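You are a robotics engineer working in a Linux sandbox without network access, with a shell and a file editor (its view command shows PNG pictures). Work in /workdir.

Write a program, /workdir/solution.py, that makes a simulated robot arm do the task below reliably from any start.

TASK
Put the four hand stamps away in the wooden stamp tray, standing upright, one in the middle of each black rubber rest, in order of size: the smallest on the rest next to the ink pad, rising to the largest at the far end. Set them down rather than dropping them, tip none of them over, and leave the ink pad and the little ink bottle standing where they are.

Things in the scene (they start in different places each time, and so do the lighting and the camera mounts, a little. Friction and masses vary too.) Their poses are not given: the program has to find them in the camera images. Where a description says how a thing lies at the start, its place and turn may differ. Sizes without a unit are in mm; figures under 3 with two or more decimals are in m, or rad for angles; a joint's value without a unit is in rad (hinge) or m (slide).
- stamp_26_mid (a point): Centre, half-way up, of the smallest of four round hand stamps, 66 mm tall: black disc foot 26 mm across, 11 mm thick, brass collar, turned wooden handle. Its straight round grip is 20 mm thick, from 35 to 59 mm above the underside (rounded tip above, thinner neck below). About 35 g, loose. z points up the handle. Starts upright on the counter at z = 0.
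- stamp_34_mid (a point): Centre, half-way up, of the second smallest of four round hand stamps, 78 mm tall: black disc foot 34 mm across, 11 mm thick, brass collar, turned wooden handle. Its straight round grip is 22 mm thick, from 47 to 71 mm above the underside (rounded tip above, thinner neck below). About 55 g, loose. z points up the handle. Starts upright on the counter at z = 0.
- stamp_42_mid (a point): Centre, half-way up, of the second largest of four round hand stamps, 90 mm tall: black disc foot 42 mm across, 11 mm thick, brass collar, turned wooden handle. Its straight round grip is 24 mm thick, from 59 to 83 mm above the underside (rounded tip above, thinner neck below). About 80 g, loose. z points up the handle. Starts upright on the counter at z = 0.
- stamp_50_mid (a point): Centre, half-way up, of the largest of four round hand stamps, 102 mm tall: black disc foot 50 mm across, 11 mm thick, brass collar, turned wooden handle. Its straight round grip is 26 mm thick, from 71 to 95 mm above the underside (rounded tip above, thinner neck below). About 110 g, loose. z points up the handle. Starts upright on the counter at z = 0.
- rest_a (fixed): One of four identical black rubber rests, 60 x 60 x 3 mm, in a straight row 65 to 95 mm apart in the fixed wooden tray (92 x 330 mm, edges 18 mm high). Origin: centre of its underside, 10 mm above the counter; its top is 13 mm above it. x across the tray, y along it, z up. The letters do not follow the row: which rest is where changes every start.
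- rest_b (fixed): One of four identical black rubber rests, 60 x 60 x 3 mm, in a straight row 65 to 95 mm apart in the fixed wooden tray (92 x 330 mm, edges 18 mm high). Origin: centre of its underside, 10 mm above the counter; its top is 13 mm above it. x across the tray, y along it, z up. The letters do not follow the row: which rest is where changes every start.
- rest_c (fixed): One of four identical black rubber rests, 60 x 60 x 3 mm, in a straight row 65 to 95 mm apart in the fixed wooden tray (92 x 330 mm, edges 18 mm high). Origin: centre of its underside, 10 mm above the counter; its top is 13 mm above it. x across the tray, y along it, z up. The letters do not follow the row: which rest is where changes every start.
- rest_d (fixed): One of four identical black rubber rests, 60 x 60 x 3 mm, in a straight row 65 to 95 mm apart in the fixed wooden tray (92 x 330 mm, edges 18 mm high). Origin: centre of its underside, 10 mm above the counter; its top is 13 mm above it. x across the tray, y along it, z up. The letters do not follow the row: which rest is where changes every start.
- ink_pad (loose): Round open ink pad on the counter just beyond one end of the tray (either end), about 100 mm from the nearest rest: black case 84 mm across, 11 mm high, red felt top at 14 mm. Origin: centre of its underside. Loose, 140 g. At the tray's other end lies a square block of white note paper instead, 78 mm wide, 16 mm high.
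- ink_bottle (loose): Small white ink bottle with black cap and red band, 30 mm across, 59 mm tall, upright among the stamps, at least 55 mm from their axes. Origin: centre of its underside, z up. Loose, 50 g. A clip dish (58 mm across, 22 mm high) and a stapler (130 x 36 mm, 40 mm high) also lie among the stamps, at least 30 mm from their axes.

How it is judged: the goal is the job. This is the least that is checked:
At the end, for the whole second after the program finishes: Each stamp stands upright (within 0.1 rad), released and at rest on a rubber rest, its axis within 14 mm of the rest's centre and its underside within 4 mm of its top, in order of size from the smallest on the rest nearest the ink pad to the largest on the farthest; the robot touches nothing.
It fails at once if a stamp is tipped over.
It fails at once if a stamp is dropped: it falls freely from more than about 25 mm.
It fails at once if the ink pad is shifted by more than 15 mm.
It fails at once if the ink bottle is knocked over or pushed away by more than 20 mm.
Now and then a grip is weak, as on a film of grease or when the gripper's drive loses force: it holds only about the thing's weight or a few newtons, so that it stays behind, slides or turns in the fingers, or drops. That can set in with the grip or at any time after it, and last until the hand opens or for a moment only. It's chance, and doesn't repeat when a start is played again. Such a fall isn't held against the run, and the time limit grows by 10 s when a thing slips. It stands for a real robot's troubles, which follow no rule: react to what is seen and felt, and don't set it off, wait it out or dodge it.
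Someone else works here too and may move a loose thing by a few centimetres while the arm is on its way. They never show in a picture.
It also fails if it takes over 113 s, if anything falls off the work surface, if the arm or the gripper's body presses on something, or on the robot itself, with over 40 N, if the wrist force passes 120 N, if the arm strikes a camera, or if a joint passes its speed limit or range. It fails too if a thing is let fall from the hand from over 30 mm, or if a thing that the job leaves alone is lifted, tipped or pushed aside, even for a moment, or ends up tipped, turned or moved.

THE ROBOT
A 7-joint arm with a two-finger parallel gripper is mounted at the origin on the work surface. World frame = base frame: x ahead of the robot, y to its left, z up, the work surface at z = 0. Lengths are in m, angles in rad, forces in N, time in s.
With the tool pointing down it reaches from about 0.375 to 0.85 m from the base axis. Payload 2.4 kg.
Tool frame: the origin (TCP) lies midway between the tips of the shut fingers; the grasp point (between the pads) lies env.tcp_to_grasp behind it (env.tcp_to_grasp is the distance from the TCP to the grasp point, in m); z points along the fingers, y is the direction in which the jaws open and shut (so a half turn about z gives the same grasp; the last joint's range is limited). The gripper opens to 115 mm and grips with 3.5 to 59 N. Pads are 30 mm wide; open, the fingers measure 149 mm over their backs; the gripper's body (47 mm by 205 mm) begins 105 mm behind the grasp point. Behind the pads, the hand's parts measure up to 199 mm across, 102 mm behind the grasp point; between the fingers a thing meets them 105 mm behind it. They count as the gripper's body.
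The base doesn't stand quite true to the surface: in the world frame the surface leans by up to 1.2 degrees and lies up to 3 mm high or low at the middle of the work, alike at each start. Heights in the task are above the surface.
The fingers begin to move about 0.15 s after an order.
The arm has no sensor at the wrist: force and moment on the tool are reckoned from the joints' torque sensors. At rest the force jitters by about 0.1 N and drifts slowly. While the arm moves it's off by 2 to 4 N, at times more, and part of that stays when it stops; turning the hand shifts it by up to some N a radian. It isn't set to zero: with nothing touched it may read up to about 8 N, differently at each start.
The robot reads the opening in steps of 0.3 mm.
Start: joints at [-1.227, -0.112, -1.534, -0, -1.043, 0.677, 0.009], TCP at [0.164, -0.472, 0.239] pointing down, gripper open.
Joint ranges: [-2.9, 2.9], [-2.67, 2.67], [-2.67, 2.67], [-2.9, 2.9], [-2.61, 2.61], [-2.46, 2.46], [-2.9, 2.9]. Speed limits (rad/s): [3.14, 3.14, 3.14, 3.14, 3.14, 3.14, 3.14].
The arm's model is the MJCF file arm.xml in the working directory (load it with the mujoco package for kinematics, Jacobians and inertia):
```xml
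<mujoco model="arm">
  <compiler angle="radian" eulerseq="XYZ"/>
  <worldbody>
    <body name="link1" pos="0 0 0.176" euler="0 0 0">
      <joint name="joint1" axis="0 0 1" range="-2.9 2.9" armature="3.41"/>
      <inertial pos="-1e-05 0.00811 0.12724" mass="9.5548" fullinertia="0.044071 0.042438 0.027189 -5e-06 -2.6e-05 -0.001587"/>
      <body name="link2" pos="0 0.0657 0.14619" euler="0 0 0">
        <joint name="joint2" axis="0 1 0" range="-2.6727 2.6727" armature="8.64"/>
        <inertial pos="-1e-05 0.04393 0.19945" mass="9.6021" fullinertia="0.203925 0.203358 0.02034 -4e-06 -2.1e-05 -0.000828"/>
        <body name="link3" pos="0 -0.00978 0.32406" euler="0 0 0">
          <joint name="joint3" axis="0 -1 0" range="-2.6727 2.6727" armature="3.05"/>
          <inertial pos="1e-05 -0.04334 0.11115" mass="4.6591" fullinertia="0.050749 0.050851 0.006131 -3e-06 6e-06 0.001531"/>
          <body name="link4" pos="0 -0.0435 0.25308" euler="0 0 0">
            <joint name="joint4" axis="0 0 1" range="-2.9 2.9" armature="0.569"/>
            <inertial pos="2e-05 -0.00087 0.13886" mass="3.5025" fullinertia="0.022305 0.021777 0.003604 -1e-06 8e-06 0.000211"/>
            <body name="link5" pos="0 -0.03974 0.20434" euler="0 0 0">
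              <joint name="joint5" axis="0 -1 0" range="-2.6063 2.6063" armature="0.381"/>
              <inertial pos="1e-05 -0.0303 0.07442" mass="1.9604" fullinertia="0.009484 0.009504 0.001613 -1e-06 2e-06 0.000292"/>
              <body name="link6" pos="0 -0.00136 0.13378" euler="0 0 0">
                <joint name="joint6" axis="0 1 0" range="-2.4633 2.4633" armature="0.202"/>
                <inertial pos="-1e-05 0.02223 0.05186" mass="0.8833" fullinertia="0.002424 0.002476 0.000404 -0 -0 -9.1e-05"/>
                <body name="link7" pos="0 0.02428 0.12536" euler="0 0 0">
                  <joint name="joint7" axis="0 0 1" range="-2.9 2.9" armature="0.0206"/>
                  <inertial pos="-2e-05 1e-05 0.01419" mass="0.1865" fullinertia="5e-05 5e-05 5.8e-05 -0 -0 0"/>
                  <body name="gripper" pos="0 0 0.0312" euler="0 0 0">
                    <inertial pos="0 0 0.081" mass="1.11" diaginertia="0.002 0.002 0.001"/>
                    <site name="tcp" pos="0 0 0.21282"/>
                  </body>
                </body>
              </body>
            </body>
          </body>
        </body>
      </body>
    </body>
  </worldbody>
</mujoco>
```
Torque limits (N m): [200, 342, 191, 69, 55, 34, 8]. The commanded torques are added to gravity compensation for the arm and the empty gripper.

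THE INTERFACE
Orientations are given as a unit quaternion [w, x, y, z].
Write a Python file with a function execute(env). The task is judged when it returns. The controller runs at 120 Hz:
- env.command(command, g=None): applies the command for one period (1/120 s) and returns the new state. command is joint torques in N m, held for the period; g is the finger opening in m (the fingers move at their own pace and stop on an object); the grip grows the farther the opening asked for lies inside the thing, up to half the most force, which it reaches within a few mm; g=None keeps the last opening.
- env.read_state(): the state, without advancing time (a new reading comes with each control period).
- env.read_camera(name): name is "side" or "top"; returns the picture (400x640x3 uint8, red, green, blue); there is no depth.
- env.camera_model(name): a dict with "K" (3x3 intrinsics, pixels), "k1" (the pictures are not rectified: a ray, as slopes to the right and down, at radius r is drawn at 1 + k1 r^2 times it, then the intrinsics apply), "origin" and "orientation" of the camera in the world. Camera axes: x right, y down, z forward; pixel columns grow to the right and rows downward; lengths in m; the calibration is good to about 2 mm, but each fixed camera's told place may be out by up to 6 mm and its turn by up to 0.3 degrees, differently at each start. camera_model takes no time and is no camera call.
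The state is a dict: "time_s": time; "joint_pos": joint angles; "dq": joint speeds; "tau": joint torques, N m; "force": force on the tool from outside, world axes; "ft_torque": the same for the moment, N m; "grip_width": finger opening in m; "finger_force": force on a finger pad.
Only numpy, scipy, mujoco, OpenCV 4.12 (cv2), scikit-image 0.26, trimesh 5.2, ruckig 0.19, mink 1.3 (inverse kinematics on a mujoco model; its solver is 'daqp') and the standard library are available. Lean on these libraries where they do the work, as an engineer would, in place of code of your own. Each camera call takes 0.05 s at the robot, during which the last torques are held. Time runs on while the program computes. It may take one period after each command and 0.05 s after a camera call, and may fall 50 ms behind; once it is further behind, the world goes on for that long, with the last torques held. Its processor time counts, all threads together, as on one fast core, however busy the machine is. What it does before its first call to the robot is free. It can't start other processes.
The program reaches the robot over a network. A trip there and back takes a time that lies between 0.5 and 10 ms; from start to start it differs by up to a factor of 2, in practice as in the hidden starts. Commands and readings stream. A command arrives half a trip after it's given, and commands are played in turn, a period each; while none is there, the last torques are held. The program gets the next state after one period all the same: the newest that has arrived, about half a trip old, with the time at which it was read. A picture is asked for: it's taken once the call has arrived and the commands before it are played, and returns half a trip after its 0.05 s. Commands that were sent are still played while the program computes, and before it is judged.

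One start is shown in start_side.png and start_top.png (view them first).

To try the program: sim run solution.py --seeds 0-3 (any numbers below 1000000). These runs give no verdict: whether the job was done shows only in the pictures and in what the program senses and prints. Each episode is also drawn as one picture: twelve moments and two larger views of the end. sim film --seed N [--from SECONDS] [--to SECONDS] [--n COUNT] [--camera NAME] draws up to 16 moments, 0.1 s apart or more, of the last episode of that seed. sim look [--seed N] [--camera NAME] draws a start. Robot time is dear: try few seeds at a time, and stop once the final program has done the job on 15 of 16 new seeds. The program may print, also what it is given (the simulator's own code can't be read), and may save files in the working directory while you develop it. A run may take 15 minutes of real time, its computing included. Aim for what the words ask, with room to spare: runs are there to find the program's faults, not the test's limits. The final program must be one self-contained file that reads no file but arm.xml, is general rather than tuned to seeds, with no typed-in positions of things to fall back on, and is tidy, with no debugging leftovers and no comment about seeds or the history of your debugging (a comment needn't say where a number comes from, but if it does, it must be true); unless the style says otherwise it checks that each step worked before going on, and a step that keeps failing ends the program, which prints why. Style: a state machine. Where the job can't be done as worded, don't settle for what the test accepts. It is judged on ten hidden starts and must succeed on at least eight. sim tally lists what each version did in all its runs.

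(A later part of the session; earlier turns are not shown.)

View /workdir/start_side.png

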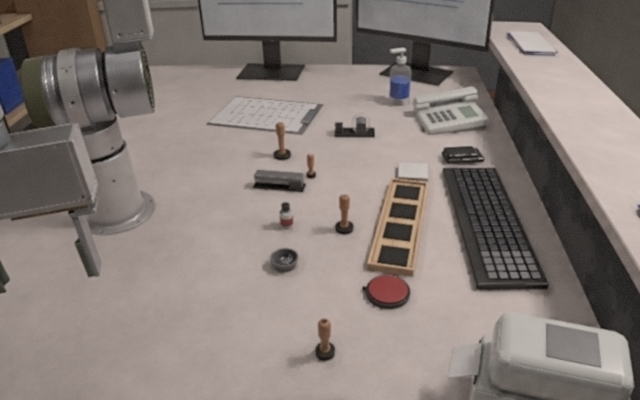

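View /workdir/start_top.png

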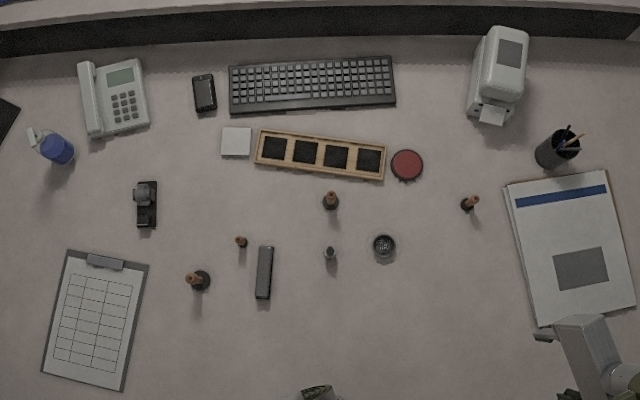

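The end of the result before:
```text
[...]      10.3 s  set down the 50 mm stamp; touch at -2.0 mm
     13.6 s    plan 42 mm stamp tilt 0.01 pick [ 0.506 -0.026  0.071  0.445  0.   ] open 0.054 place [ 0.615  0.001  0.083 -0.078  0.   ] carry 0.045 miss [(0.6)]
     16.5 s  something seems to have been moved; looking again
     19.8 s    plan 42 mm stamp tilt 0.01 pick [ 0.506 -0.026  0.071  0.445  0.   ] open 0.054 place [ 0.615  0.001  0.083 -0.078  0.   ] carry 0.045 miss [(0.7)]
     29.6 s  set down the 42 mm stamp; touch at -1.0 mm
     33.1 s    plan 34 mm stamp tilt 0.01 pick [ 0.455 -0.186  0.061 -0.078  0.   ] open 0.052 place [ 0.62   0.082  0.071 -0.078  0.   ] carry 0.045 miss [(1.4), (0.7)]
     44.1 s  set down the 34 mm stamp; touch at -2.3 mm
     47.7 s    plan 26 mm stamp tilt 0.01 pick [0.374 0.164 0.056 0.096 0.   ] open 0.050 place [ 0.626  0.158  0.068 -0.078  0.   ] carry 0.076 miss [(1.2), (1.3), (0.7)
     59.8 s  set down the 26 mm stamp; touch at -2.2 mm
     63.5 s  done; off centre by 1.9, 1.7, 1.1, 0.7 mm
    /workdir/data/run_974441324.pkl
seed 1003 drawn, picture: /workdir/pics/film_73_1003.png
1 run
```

```bash
cd /workdir; md5sum solution.py; sim run solution.py --seeds 2000-2007 | grep -v 'drawn' | sed 's/(forces smoothed.*limit)//'; ls pics/film_*_200?.png
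```

```text
5532818dd562826a741fac6d07a2ece9  solution.py
seed 2000: ran (69.8 s, 1.12 s of it while the program computed)
  peaks : {'wrist_N': 5.49, 'joint_speed': 0.4}; upsets: ['stamp_26 was moved 18 mm at 2.6 s']
  printed:
      3.8 s  something seems to have been moved; looking again
     16.9 s  set down the 50 mm stamp; touch at -1.0 mm
     34.2 s  set down the 42 mm stamp; touch at -4.7 mm
     43.3 s  the grip on the 34 mm stamp was weak, so it was put down; gripping again
     50.5 s  set down the 34 mm stamp; touch at -1.5 mm
     65.1 s  set down the 26 mm stamp; touch at -0.3 mm
     68.4 s  done; off centre by 1.7, 0.7, 1.5, 1.4 mm
seed 2001: ran (60.07 s, 1.41 s of it while the program computed)
  peaks : {'wrist_N': 7.47, 'joint_speed': 0.41}
  printed:
     13.1 s  set down the 50 mm stamp; touch at -1.4 mm
     26.8 s  set down the 42 mm stamp; touch at -0.6 mm
     40.1 s  set down the 34 mm stamp; touch at -1.5 mm
     55.2 s  set down the 26 mm stamp; touch at -3.0 mm
     58.7 s  done; off centre by 3.3, 1.0, 4.8, 3.0 mm
seed 2002: ran (67.84 s, 1.36 s of it while the program computed)
  peaks : {'wrist_N': 5.11, 'joint_speed': 0.36}
  printed:
     13.1 s  set down the 50 mm stamp; touch at -0.3 mm
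     22.4 s  the grip on the 42 mm stamp was weak, so it was put down; gripping again
     30.4 s  set down the 42 mm stamp; touch at -1.2 mm
     47.5 s  set down the 34 mm stamp; touch at -3.8 mm
     63.0 s  set down the 26 mm stamp; touch at -3.0 mm
     66.4 s  done; off centre by 0.7, 1.3, 2.3, 0.6 mm
seed 2003: ran (64.03 s, 1.27 s of it while the program computed)
  peaks : {'wrist_N': 5.53, 'joint_speed': 0.4}
  printed:
     12.4 s  set down the 50 mm stamp; touch at -1.6 mm
     27.1 s  set down the 42 mm stamp; touch at -1.2 mm
     43.5 s  set down the 34 mm stamp; touch at -3.8 mm
     58.9 s  set down the 26 mm stamp; touch at -1.4 mm
     62.6 s  done; off centre by 2.9, 1.6, 2.6, 0.9 mm
seed 2004: ran (67.87 s, 1.38 s of it while the program computed)
  peaks : {'wrist_N': 5.59, 'joint_speed': 0.4}; upsets: ['stamp_26 was moved 35 mm at 1.5 s']
  printed:
      4.7 s  something seems to have been moved; looking again
     20.8 s  set down the 50 mm stamp; touch at -1.5 mm
     35.4 s  set down the 42 mm stamp; touch at -0.8 mm
     49.2 s  set down the 34 mm stamp; touch at -0.7 mm
     63.0 s  set down the 26 mm stamp; touch at -0.6 mm
     66.5 s  done; off centre by 0.4, 0.5, 2.2, 0.4 mm
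seed 2005: ran (66.41 s, 1.36 s of it while the program computed)
  peaks : {'wrist_N': 5.43, 'joint_speed': 0.35}; upsets: ['stamp_26 was moved 27 mm at 1.9 s']
  printed:
      3.5 s  something seems to have been moved; looking again
     16.7 s  set down the 50 mm stamp; touch at -0.8 mm
     30.9 s  set down the 42 mm stamp; touch at -0.6 mm
     46.0 s  set down the 34 mm stamp; touch at -0.3 mm
     61.3 s  set down the 26 mm stamp; touch at -2.7 mm
     65.0 s  done; off centre by 2.7, 0.6, 0.6, 0.5 mm
seed 2006: ran (74.08 s, 1.62 s of it while the program computed)
  peaks : {'wrist_N': 5.06, 'joint_speed': 0.41}; upsets: ['stamp_26 was moved 24 mm at 9.1 s']
  printed:
     11.6 s  set down the 50 mm stamp; touch at -0.6 mm
     27.1 s  set down the 42 mm stamp; touch at -2.1 mm
     41.6 s  set down the 34 mm stamp; touch at -1.9 mm
     56.1 s  set down the 26 mm stamp; touch at -1.1 mm
     68.9 s  set down the 26 mm stamp; touch at -0.1 mm
     72.7 s  done; off centre by 2.8, 4.6, 1.8, 2.1 mm
seed 2007: ran (66.58 s, 1.4 s of it while the program computed)
  peaks : {'wrist_N': 5.39, 'joint_speed': 0.39}; upsets: ['stamp_26 was moved 34 mm at 43.9 s']
  printed:
     10.5 s  set down the 50 mm stamp; touch at +0.2 mm
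     23.9 s  set down the 42 mm stamp; touch at +0.2 mm
     38.3 s  set down the 34 mm stamp; touch at +0.4 mm
     45.6 s  something seems to have been moved; looking again
     61.9 s  set down the 26 mm stamp; touch at +0.4 mm
     65.2 s  done; off centre by 1.7, 2.4, 1.9, 1.7 mm
8 run
pics/film_81_2000.png
pics/film_81_2001.png
pics/film_81_2002.png
pics/film_81_2003.png
pics/film_81_2004.png
pics/film_81_2005.png
pics/film_81_2006.png
pics/film_81_2007.png
```

```bash
cd /workdir; sim run solution.py --seeds 2008-2015 | grep -v 'drawn' | sed 's/(forces smoothed.*limit)//'; for s in $(seq 2000 2015); do sim look --seed $s --camera top >/dev/null; done
python - <<'E'
import cv2,glob,numpy as np
T=[];D=[]
for s in range(2000,2016):
    f=cv2.imread(sorted(glob.glob(f'pics/film_*_{s}.png'))[-1]); a=cv2.imread(f'pics/look_{s}.png')
    e=f[675:1125,:600]
    if s==2000: print(f.shape,a.shape); cv2.imwrite('/tmp/e.png',e)
    T.append(cv2.putText(cv2.resize(e[130:330,130:470],None,fx=1.4,fy=1.4,interpolation=cv2.INTER_CUBIC),str(s),(5,18),0,.6,(0,255,255)))
    # register the film's end view to the start picture
    o=cv2.SIFT_create(); g=lambda x:cv2.cvtColor(x,cv2.COLOR_BGR2GRAY)
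    k1,d1=o.detectAndCompute(g(e),None); k2,d2=o.detectAndCompute(g(a),None)
    m=[x for x,y in cv2.BFMatcher().knnMatch(d1,d2,2) if x.distance<.75*y.distance]
    H,_=cv2.findHomography(np.float32([k1[x.queryIdx].pt for x in m]),np.float32([k2[x.trainIdx].pt for x in m]),cv2.RANSAC,2)
    w=g(cv2.warpPerspective(e,H,(640,400))).astype(float); b=g(a).astype(float); sl=np.s_[90:340,110:530]; w*=np.median(b[sl])/np.median(w[sl])
    D.append(cv2.putText(np.dstack([w,w,b])[sl].clip(0,255).astype(np.uint8).copy(),str(s),(5,18),0,.6,(0,255,255)))
for n,X in(('z',T),('z2',D)): cv2.imwrite(f'pics/{n}.png',np.vstack([np.hstack(X[i:i+4]) for i in range(0,16,4)]))
E
```

View /workdir/pics/z.png

View /workdir/pics/z2.png

```text
seed 2008: ran (62.45 s, 1.25 s of it while the program computed)
  peaks : {'wrist_N': 5.27, 'joint_speed': 0.38}
  printed:
     12.0 s  set down the 50 mm stamp; touch at -0.8 mm
     27.1 s  set down the 42 mm stamp; touch at -1.8 mm
     41.1 s  set down the 34 mm stamp; touch at -1.0 mm
     57.6 s  set down the 26 mm stamp; touch at +0.2 mm
     61.0 s  done; off centre by 2.9, 0.3, 1.0, 1.3 mm
seed 2009: ran (70.45 s, 1.84 s of it while the program computed)
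  peaks : {'wrist_N': 5.58, 'joint_speed': 0.4}; upsets: ['stamp_26 was moved 31 mm at 2.1 s']
  printed:
      5.2 s  something seems to have been moved; looking again
     21.2 s  set down the 50 mm stamp; touch at -1.5 mm
     35.8 s  set down the 42 mm stamp; touch at -1.8 mm
     50.6 s  set down the 34 mm stamp; touch at -1.8 mm
     65.6 s  set down the 26 mm stamp; touch at -2.5 mm
     69.0 s  done; off centre by 0.6, 3.7, 3.3, 1.4 mm
seed 2010: ran (62.88 s, 1.16 s of it while the program computed)
  peaks : {'wrist_N': 5.07, 'joint_speed': 0.36}
  printed:
     14.3 s  set down the 50 mm stamp; touch at +0.6 mm
     28.2 s  set down the 42 mm stamp; touch at -0.3 mm
     42.7 s  set down the 34 mm stamp; touch at -0.8 mm
     52.5 s  the grip on the 26 mm stamp was weak, so it was put down; gripping again
     57.8 s  set down the 26 mm stamp; touch at -0.4 mm
     61.5 s  done; off centre by 4.1, 2.9, 1.9, 1.8 mm
seed 2011: ran (70.63 s, 1.4 s of it while the program computed)
  peaks : {'wrist_N': 5.5, 'joint_speed': 0.39}; upsets: ['stamp_26 was moved 30 mm at 16.8 s']
  printed:
     11.5 s  set down the 50 mm stamp; touch at +0.2 mm
     18.8 s  something seems to have been moved; looking again
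     36.6 s  set down the 42 mm stamp; touch at -3.0 mm
     51.2 s  set down the 34 mm stamp; touch at -1.4 mm
     65.4 s  set down the 26 mm stamp; touch at -1.0 mm
     69.2 s  done; off centre by 0.7, 0.5, 1.6, 0.5 mm
seed 2012: ran (58.98 s, 1.16 s of it while the program computed)
  peaks : {'wrist_N': 4.92, 'joint_speed': 0.38}
  printed:
     11.3 s  set down the 50 mm stamp; touch at +0.2 mm
     25.7 s  set down the 42 mm stamp; touch at +0.6 mm
     39.0 s  set down the 34 mm stamp; touch at +0.1 mm
     54.0 s  set down the 26 mm stamp; touch at +0.4 mm
     57.6 s  done; off centre by 2.4, 1.8, 2.5, 2.7 mm
seed 2013: ran (65.72 s, 1.15 s of it while the program computed)
  peaks : {'wrist_N': 7.58, 'joint_speed': 0.37}; upsets: ['stamp_26 was moved 24 mm at 2.1 s']
  printed:
      3.9 s  something seems to have been moved; looking again
     18.3 s  set down the 50 mm stamp; touch at +0.6 mm
     31.9 s  set down the 42 mm stamp; touch at -0.4 mm
     47.2 s  set down the 34 mm stamp; touch at -1.5 mm
     60.6 s  set down the 26 mm stamp; touch at -0.2 mm
     64.3 s  done; off centre by 1.7, 1.6, 3.4, 1.1 mm
seed 2014: ran (60.79 s, 1.03 s of it while the program computed)
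  peaks : {'wrist_N': 4.99, 'joint_speed': 0.4}; upsets: ['stamp_26 was moved 28 mm at 16.5 s']
  printed:
     11.5 s  set down the 50 mm stamp; touch at +0.1 mm
     25.1 s  set down the 42 mm stamp; touch at -0.0 mm
     40.5 s  set down the 34 mm stamp; touch at -0.2 mm
     55.6 s  set down the 26 mm stamp; touch at -0.3 mm
     59.4 s  done; off centre by 2.8, 1.5, 3.2, 1.3 mm
seed 2015: ran (65.58 s, 1.29 s of it while the program computed)
  peaks : {'wrist_N': 5.3, 'joint_speed': 0.36}; upsets: ['stamp_26 was moved 31 mm at 2.7 s']
  printed:
      4.5 s  something seems to have been moved; looking again
     19.6 s  set down the 50 mm stamp; touch at -1.0 mm
     33.2 s  set down the 42 mm stamp; touch at -1.5 mm
     46.6 s  set down the 34 mm stamp; touch at -1.4 mm
     61.0 s  set down the 26 mm stamp; touch at -1.3 mm
     64.2 s  done; off centre by 1.2, 1.1, 1.3, 1.9 mm
8 run
[ WARN:0@0.068] global loadsave.cpp:275 findDecoder imread_('pics/look_2000.png'): can't open/read file: check file path/integrity
Traceback (most recent call last):
  File "<stdin>", line 6, in <module>
AttributeError: 'NoneType' object has no attribute 'shape'
```

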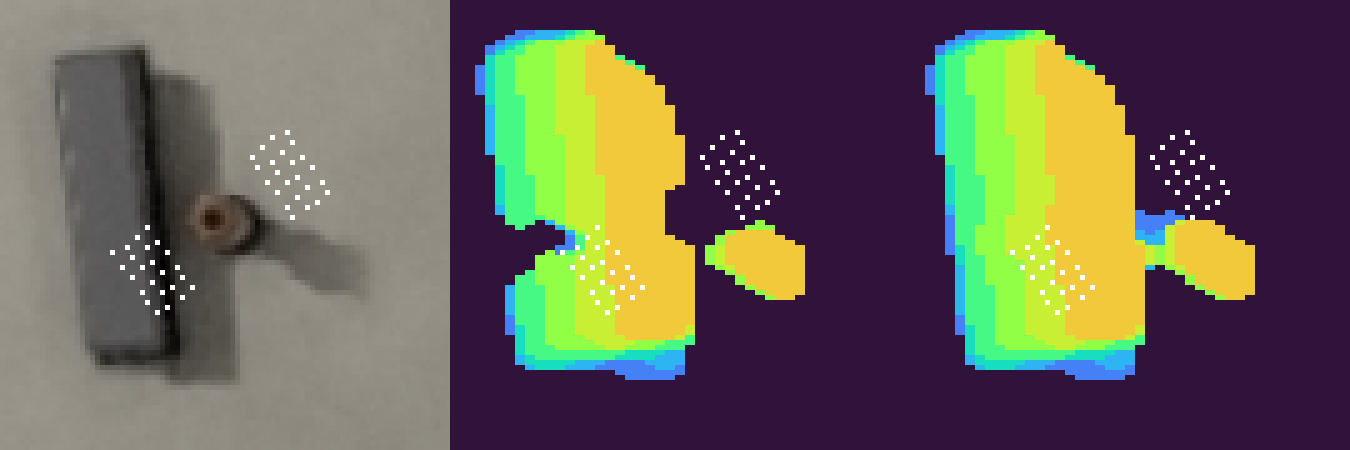

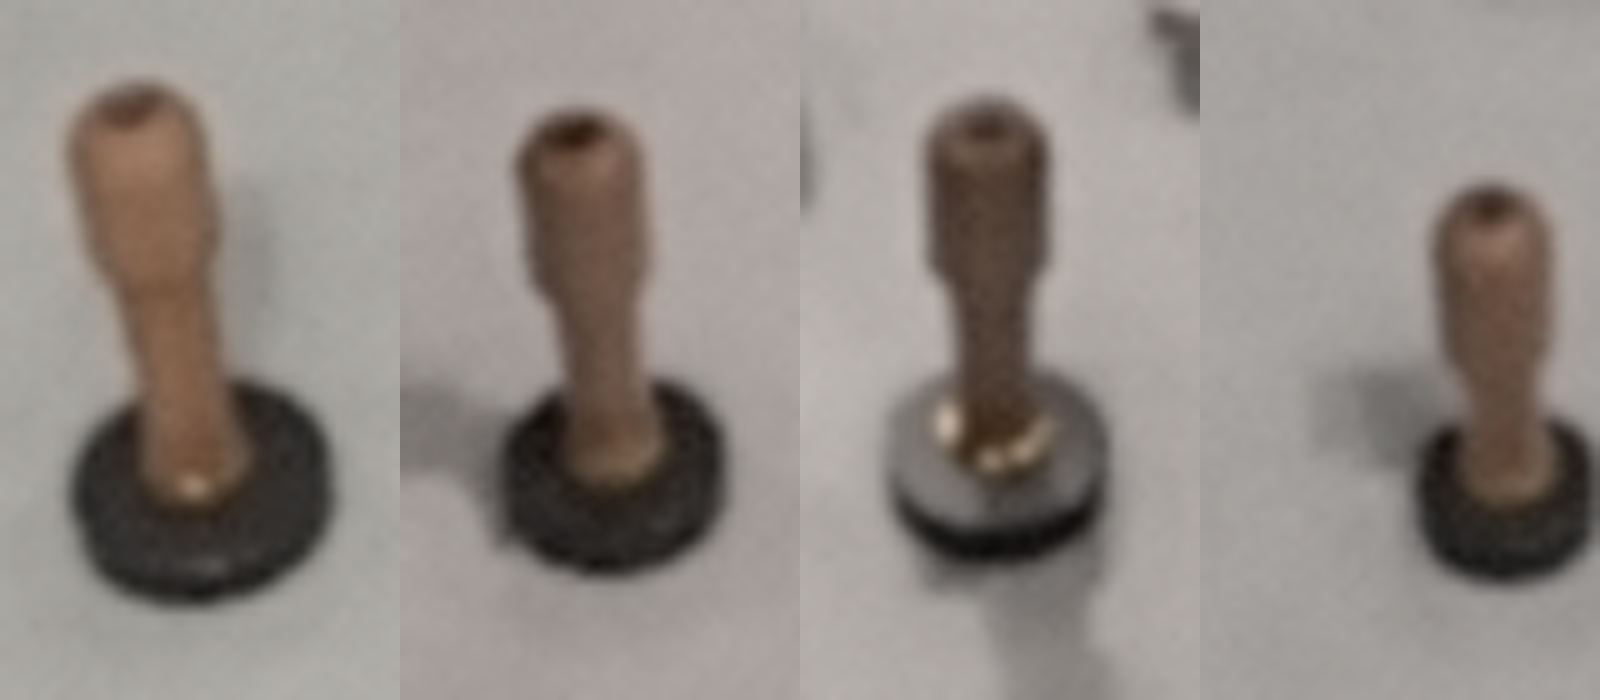

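```bash
cd /workdir; ls pics/look*; python - <<'E'
import cv2,glob,numpy as np,re
looks=sorted(glob.glob('pics/look_*.png'),key=lambda f:int(re.findall(r'\d+',f)[0]))[-16:]
T=[];D=[]
for s,lf in zip(range(2000,2016),looks):
    f=cv2.imread(sorted(glob.glob(f'pics/film_*_{s}.png'))[-1]); a=cv2.imread(lf)
    e=f[675:1125,:600]
    T.append(cv2.putText(cv2.resize(e[130:310,130:470],None,fx=1.4,fy=1.4,interpolation=cv2.INTER_CUBIC),str(s),(5,18),0,.6,(0,255,255)))
    o=cv2.SIFT_create(); g=lambda x:cv2.cvtColor(x,cv2.COLOR_BGR2GRAY)
    k1,d1=o.detectAndCompute(g(e),None); k2,d2=o.detectAndCompute(g(a),None)
    m=[x for x,y in cv2.BFMatcher().knnMatch(d1,d2,2) if x.distance<.75*y.distance]
    H,_=cv2.findHomography(np.float32([k1[x.queryIdx].pt for x in m]),np.float32([k2[x.trainIdx].pt for x in m]),cv2.RANSAC,2)
    w=g(cv2.warpPerspective(e,H,(640,400))).astype(float); b=g(a).astype(float); sl=np.s_[90:340,110:530]; w*=np.median(b[sl])/np.median(w[sl])
    D.append(cv2.putText(np.dstack([w,w,b])[sl].clip(0,255).astype(np.uint8).copy(),str(s),(5,18),0,.6,(0,255,255)))
for n,X in(('end',T),('diff',D)): cv2.imwrite(f'pics/{n}.png',np.vstack([np.hstack(X[i:i+4]) for i in range(0,16,4)]))
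E
sim tally; md5sum solution.py; grep -n -i -E 'seed|debug|todo[^ :]|open\(' solution.py
```

View /workdir/pics/end.png

View /workdir/pics/diff.png

```text
pics/look_1.png
pics/look_10.png
pics/look_11.png
pics/look_12.png
pics/look_13.png
pics/look_14.png
pics/look_15.png
pics/look_16.png
pics/look_17.png
pics/look_18.png
pics/look_2.png
pics/look_3.png
pics/look_4.png
pics/look_5.png
pics/look_6.png
pics/look_7.png
pics/look_8.png
pics/look_9.png
versions 1-2: 48 runs
version 3, dev/ident.py: 1 runs, on seeds 0; peak wrist force 4 N, highest fall 0 mm, largest shift of a thing to be left alone 0 mm
version 4, dev/w.py: 1 runs, on seeds 0; peak wrist force 5 N, highest fall 0 mm, largest shift of a thing to be left alone 0 mm
version 5, dev/w.py: 4 runs, on seeds 1-4; peak wrist force 6 N, highest fall 0 mm, largest shift of a thing to be left alone 0 mm
version 6, dev/w.py: 2 runs, on seeds 5-6; peak wrist force 9 N, highest fall 0 mm, largest shift of a thing to be left alone 0 mm
version 7, dev/w.py: 4 runs, on seeds 7-10; peak wrist force 12 N, highest fall 126 mm, largest shift of a thing to be left alone 1 mm
version 8, dev/w.py: 4 runs, on seeds 7-10; peak wrist force 7 N, highest fall 32 mm, largest shift of a thing to be left alone 0 mm
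version 9, dev/w.py: 2 runs, on seeds 11-12; peak wrist force 9 N, highest fall 0 mm, largest shift of a thing to be left alone 0 mm
version 10, dev/w.py: 1 runs, on seeds 12; peak wrist force 10 N, highest fall 0 mm, largest shift of a thing to be left alone 0 mm
version 11, solution.py: 4 runs, on seeds 1000-1003; peak wrist force 12 N, highest fall 13 mm, largest shift of a thing to be left alone 1 mm
version 12, dev/w.py: 1 runs, on seeds 1003; peak wrist force 12 N, highest fall 0 mm, largest shift of a thing to be left alone 1 mm
version 13, dev/w.py: 1 runs, on seeds 1003; peak wrist force 5 N, highest fall 0 mm, largest shift of a thing to be left alone 0 mm
version 14, solution.py as it stands: 16 runs, on seeds 2000-2015; peak wrist force 8 N, highest fall 0 mm, largest shift of a thing to be left alone 0 mm
5532818dd562826a741fac6d07a2ece9  solution.py
904:                                for size in todo))
```

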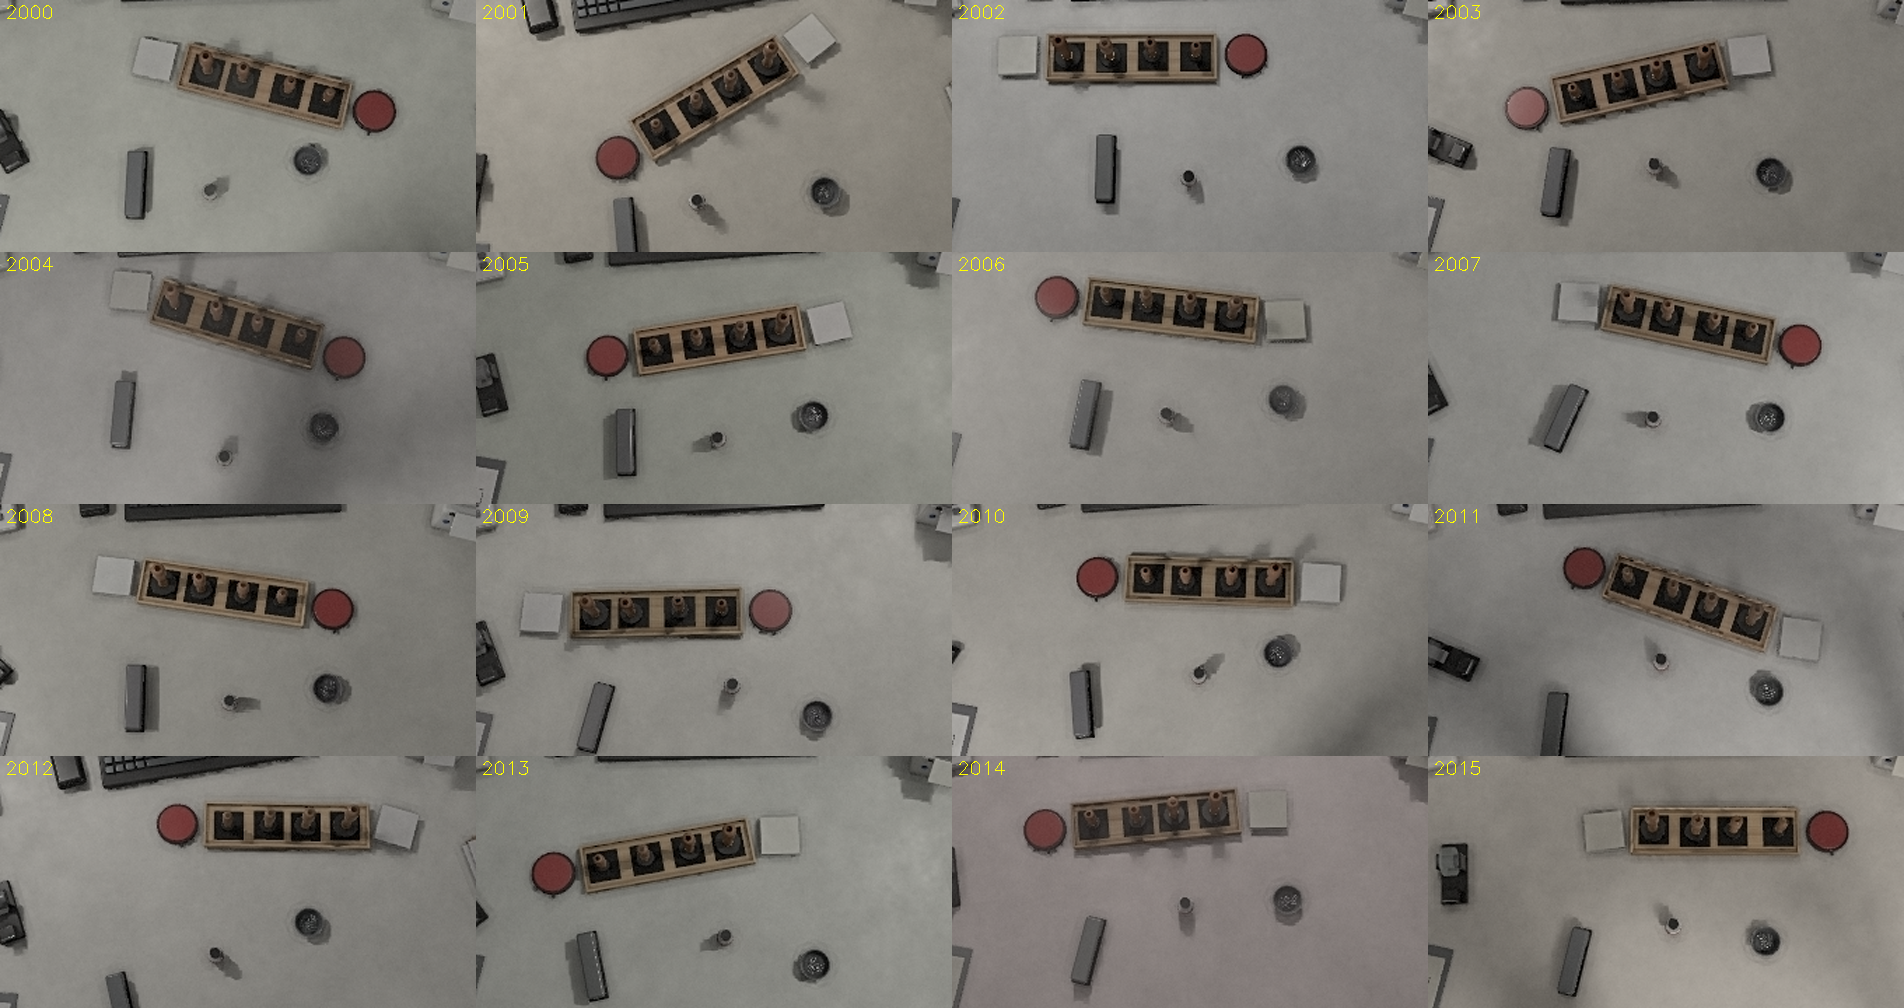

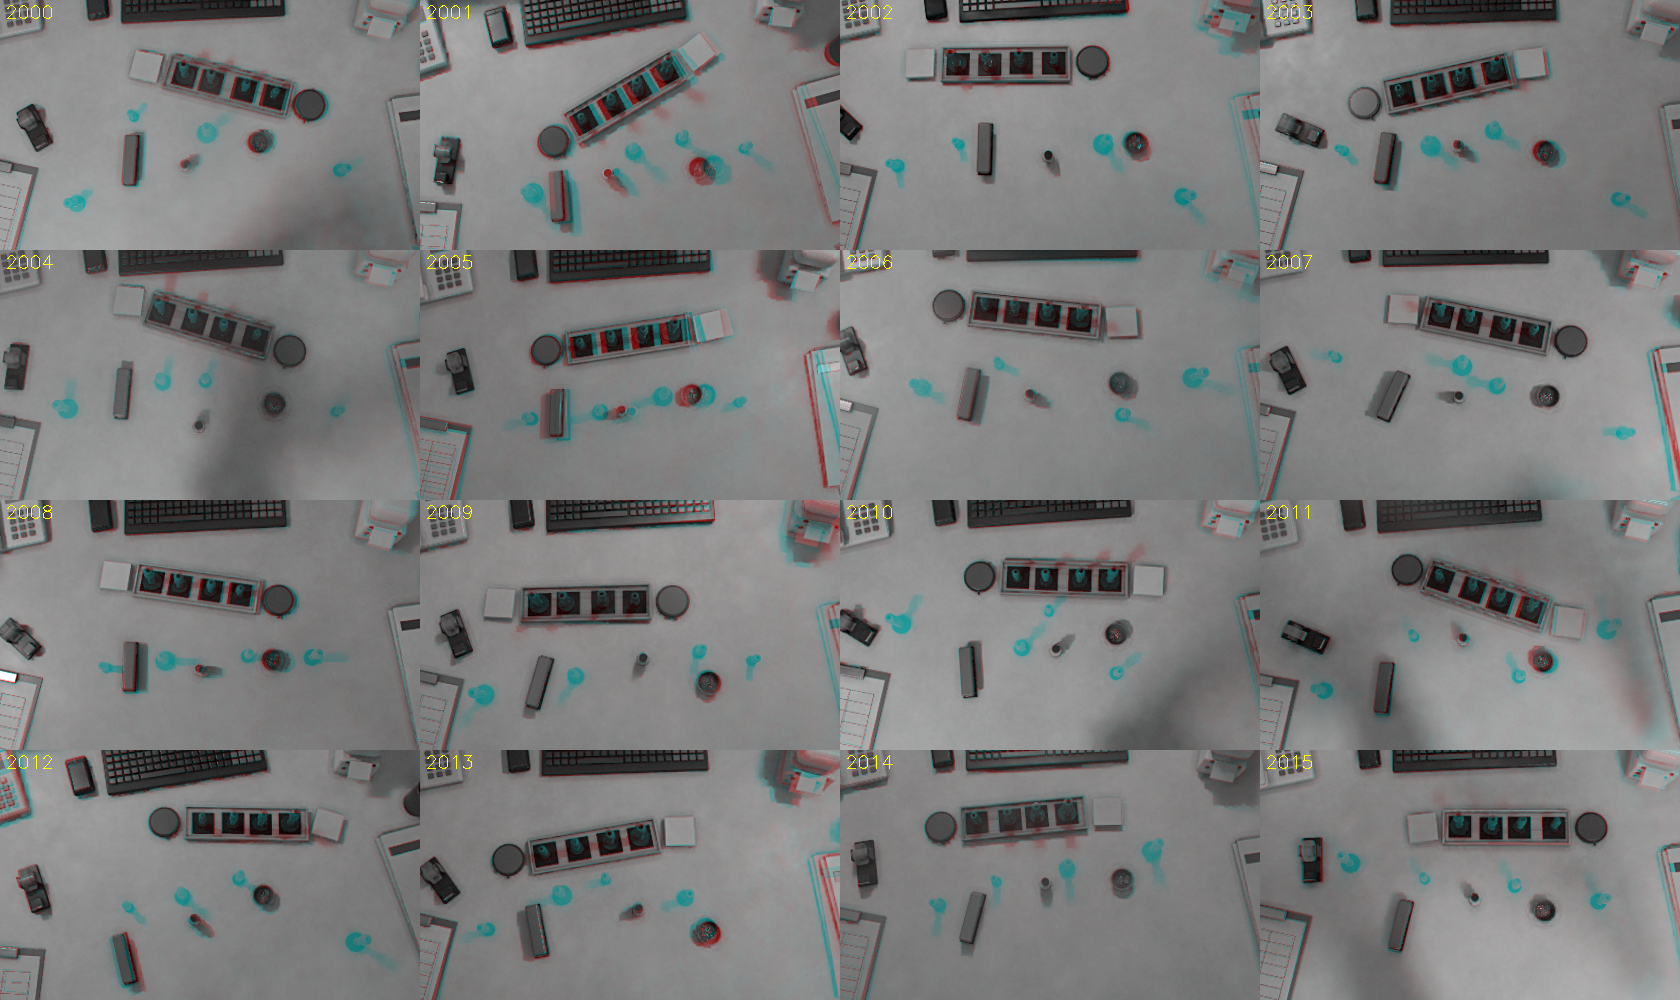

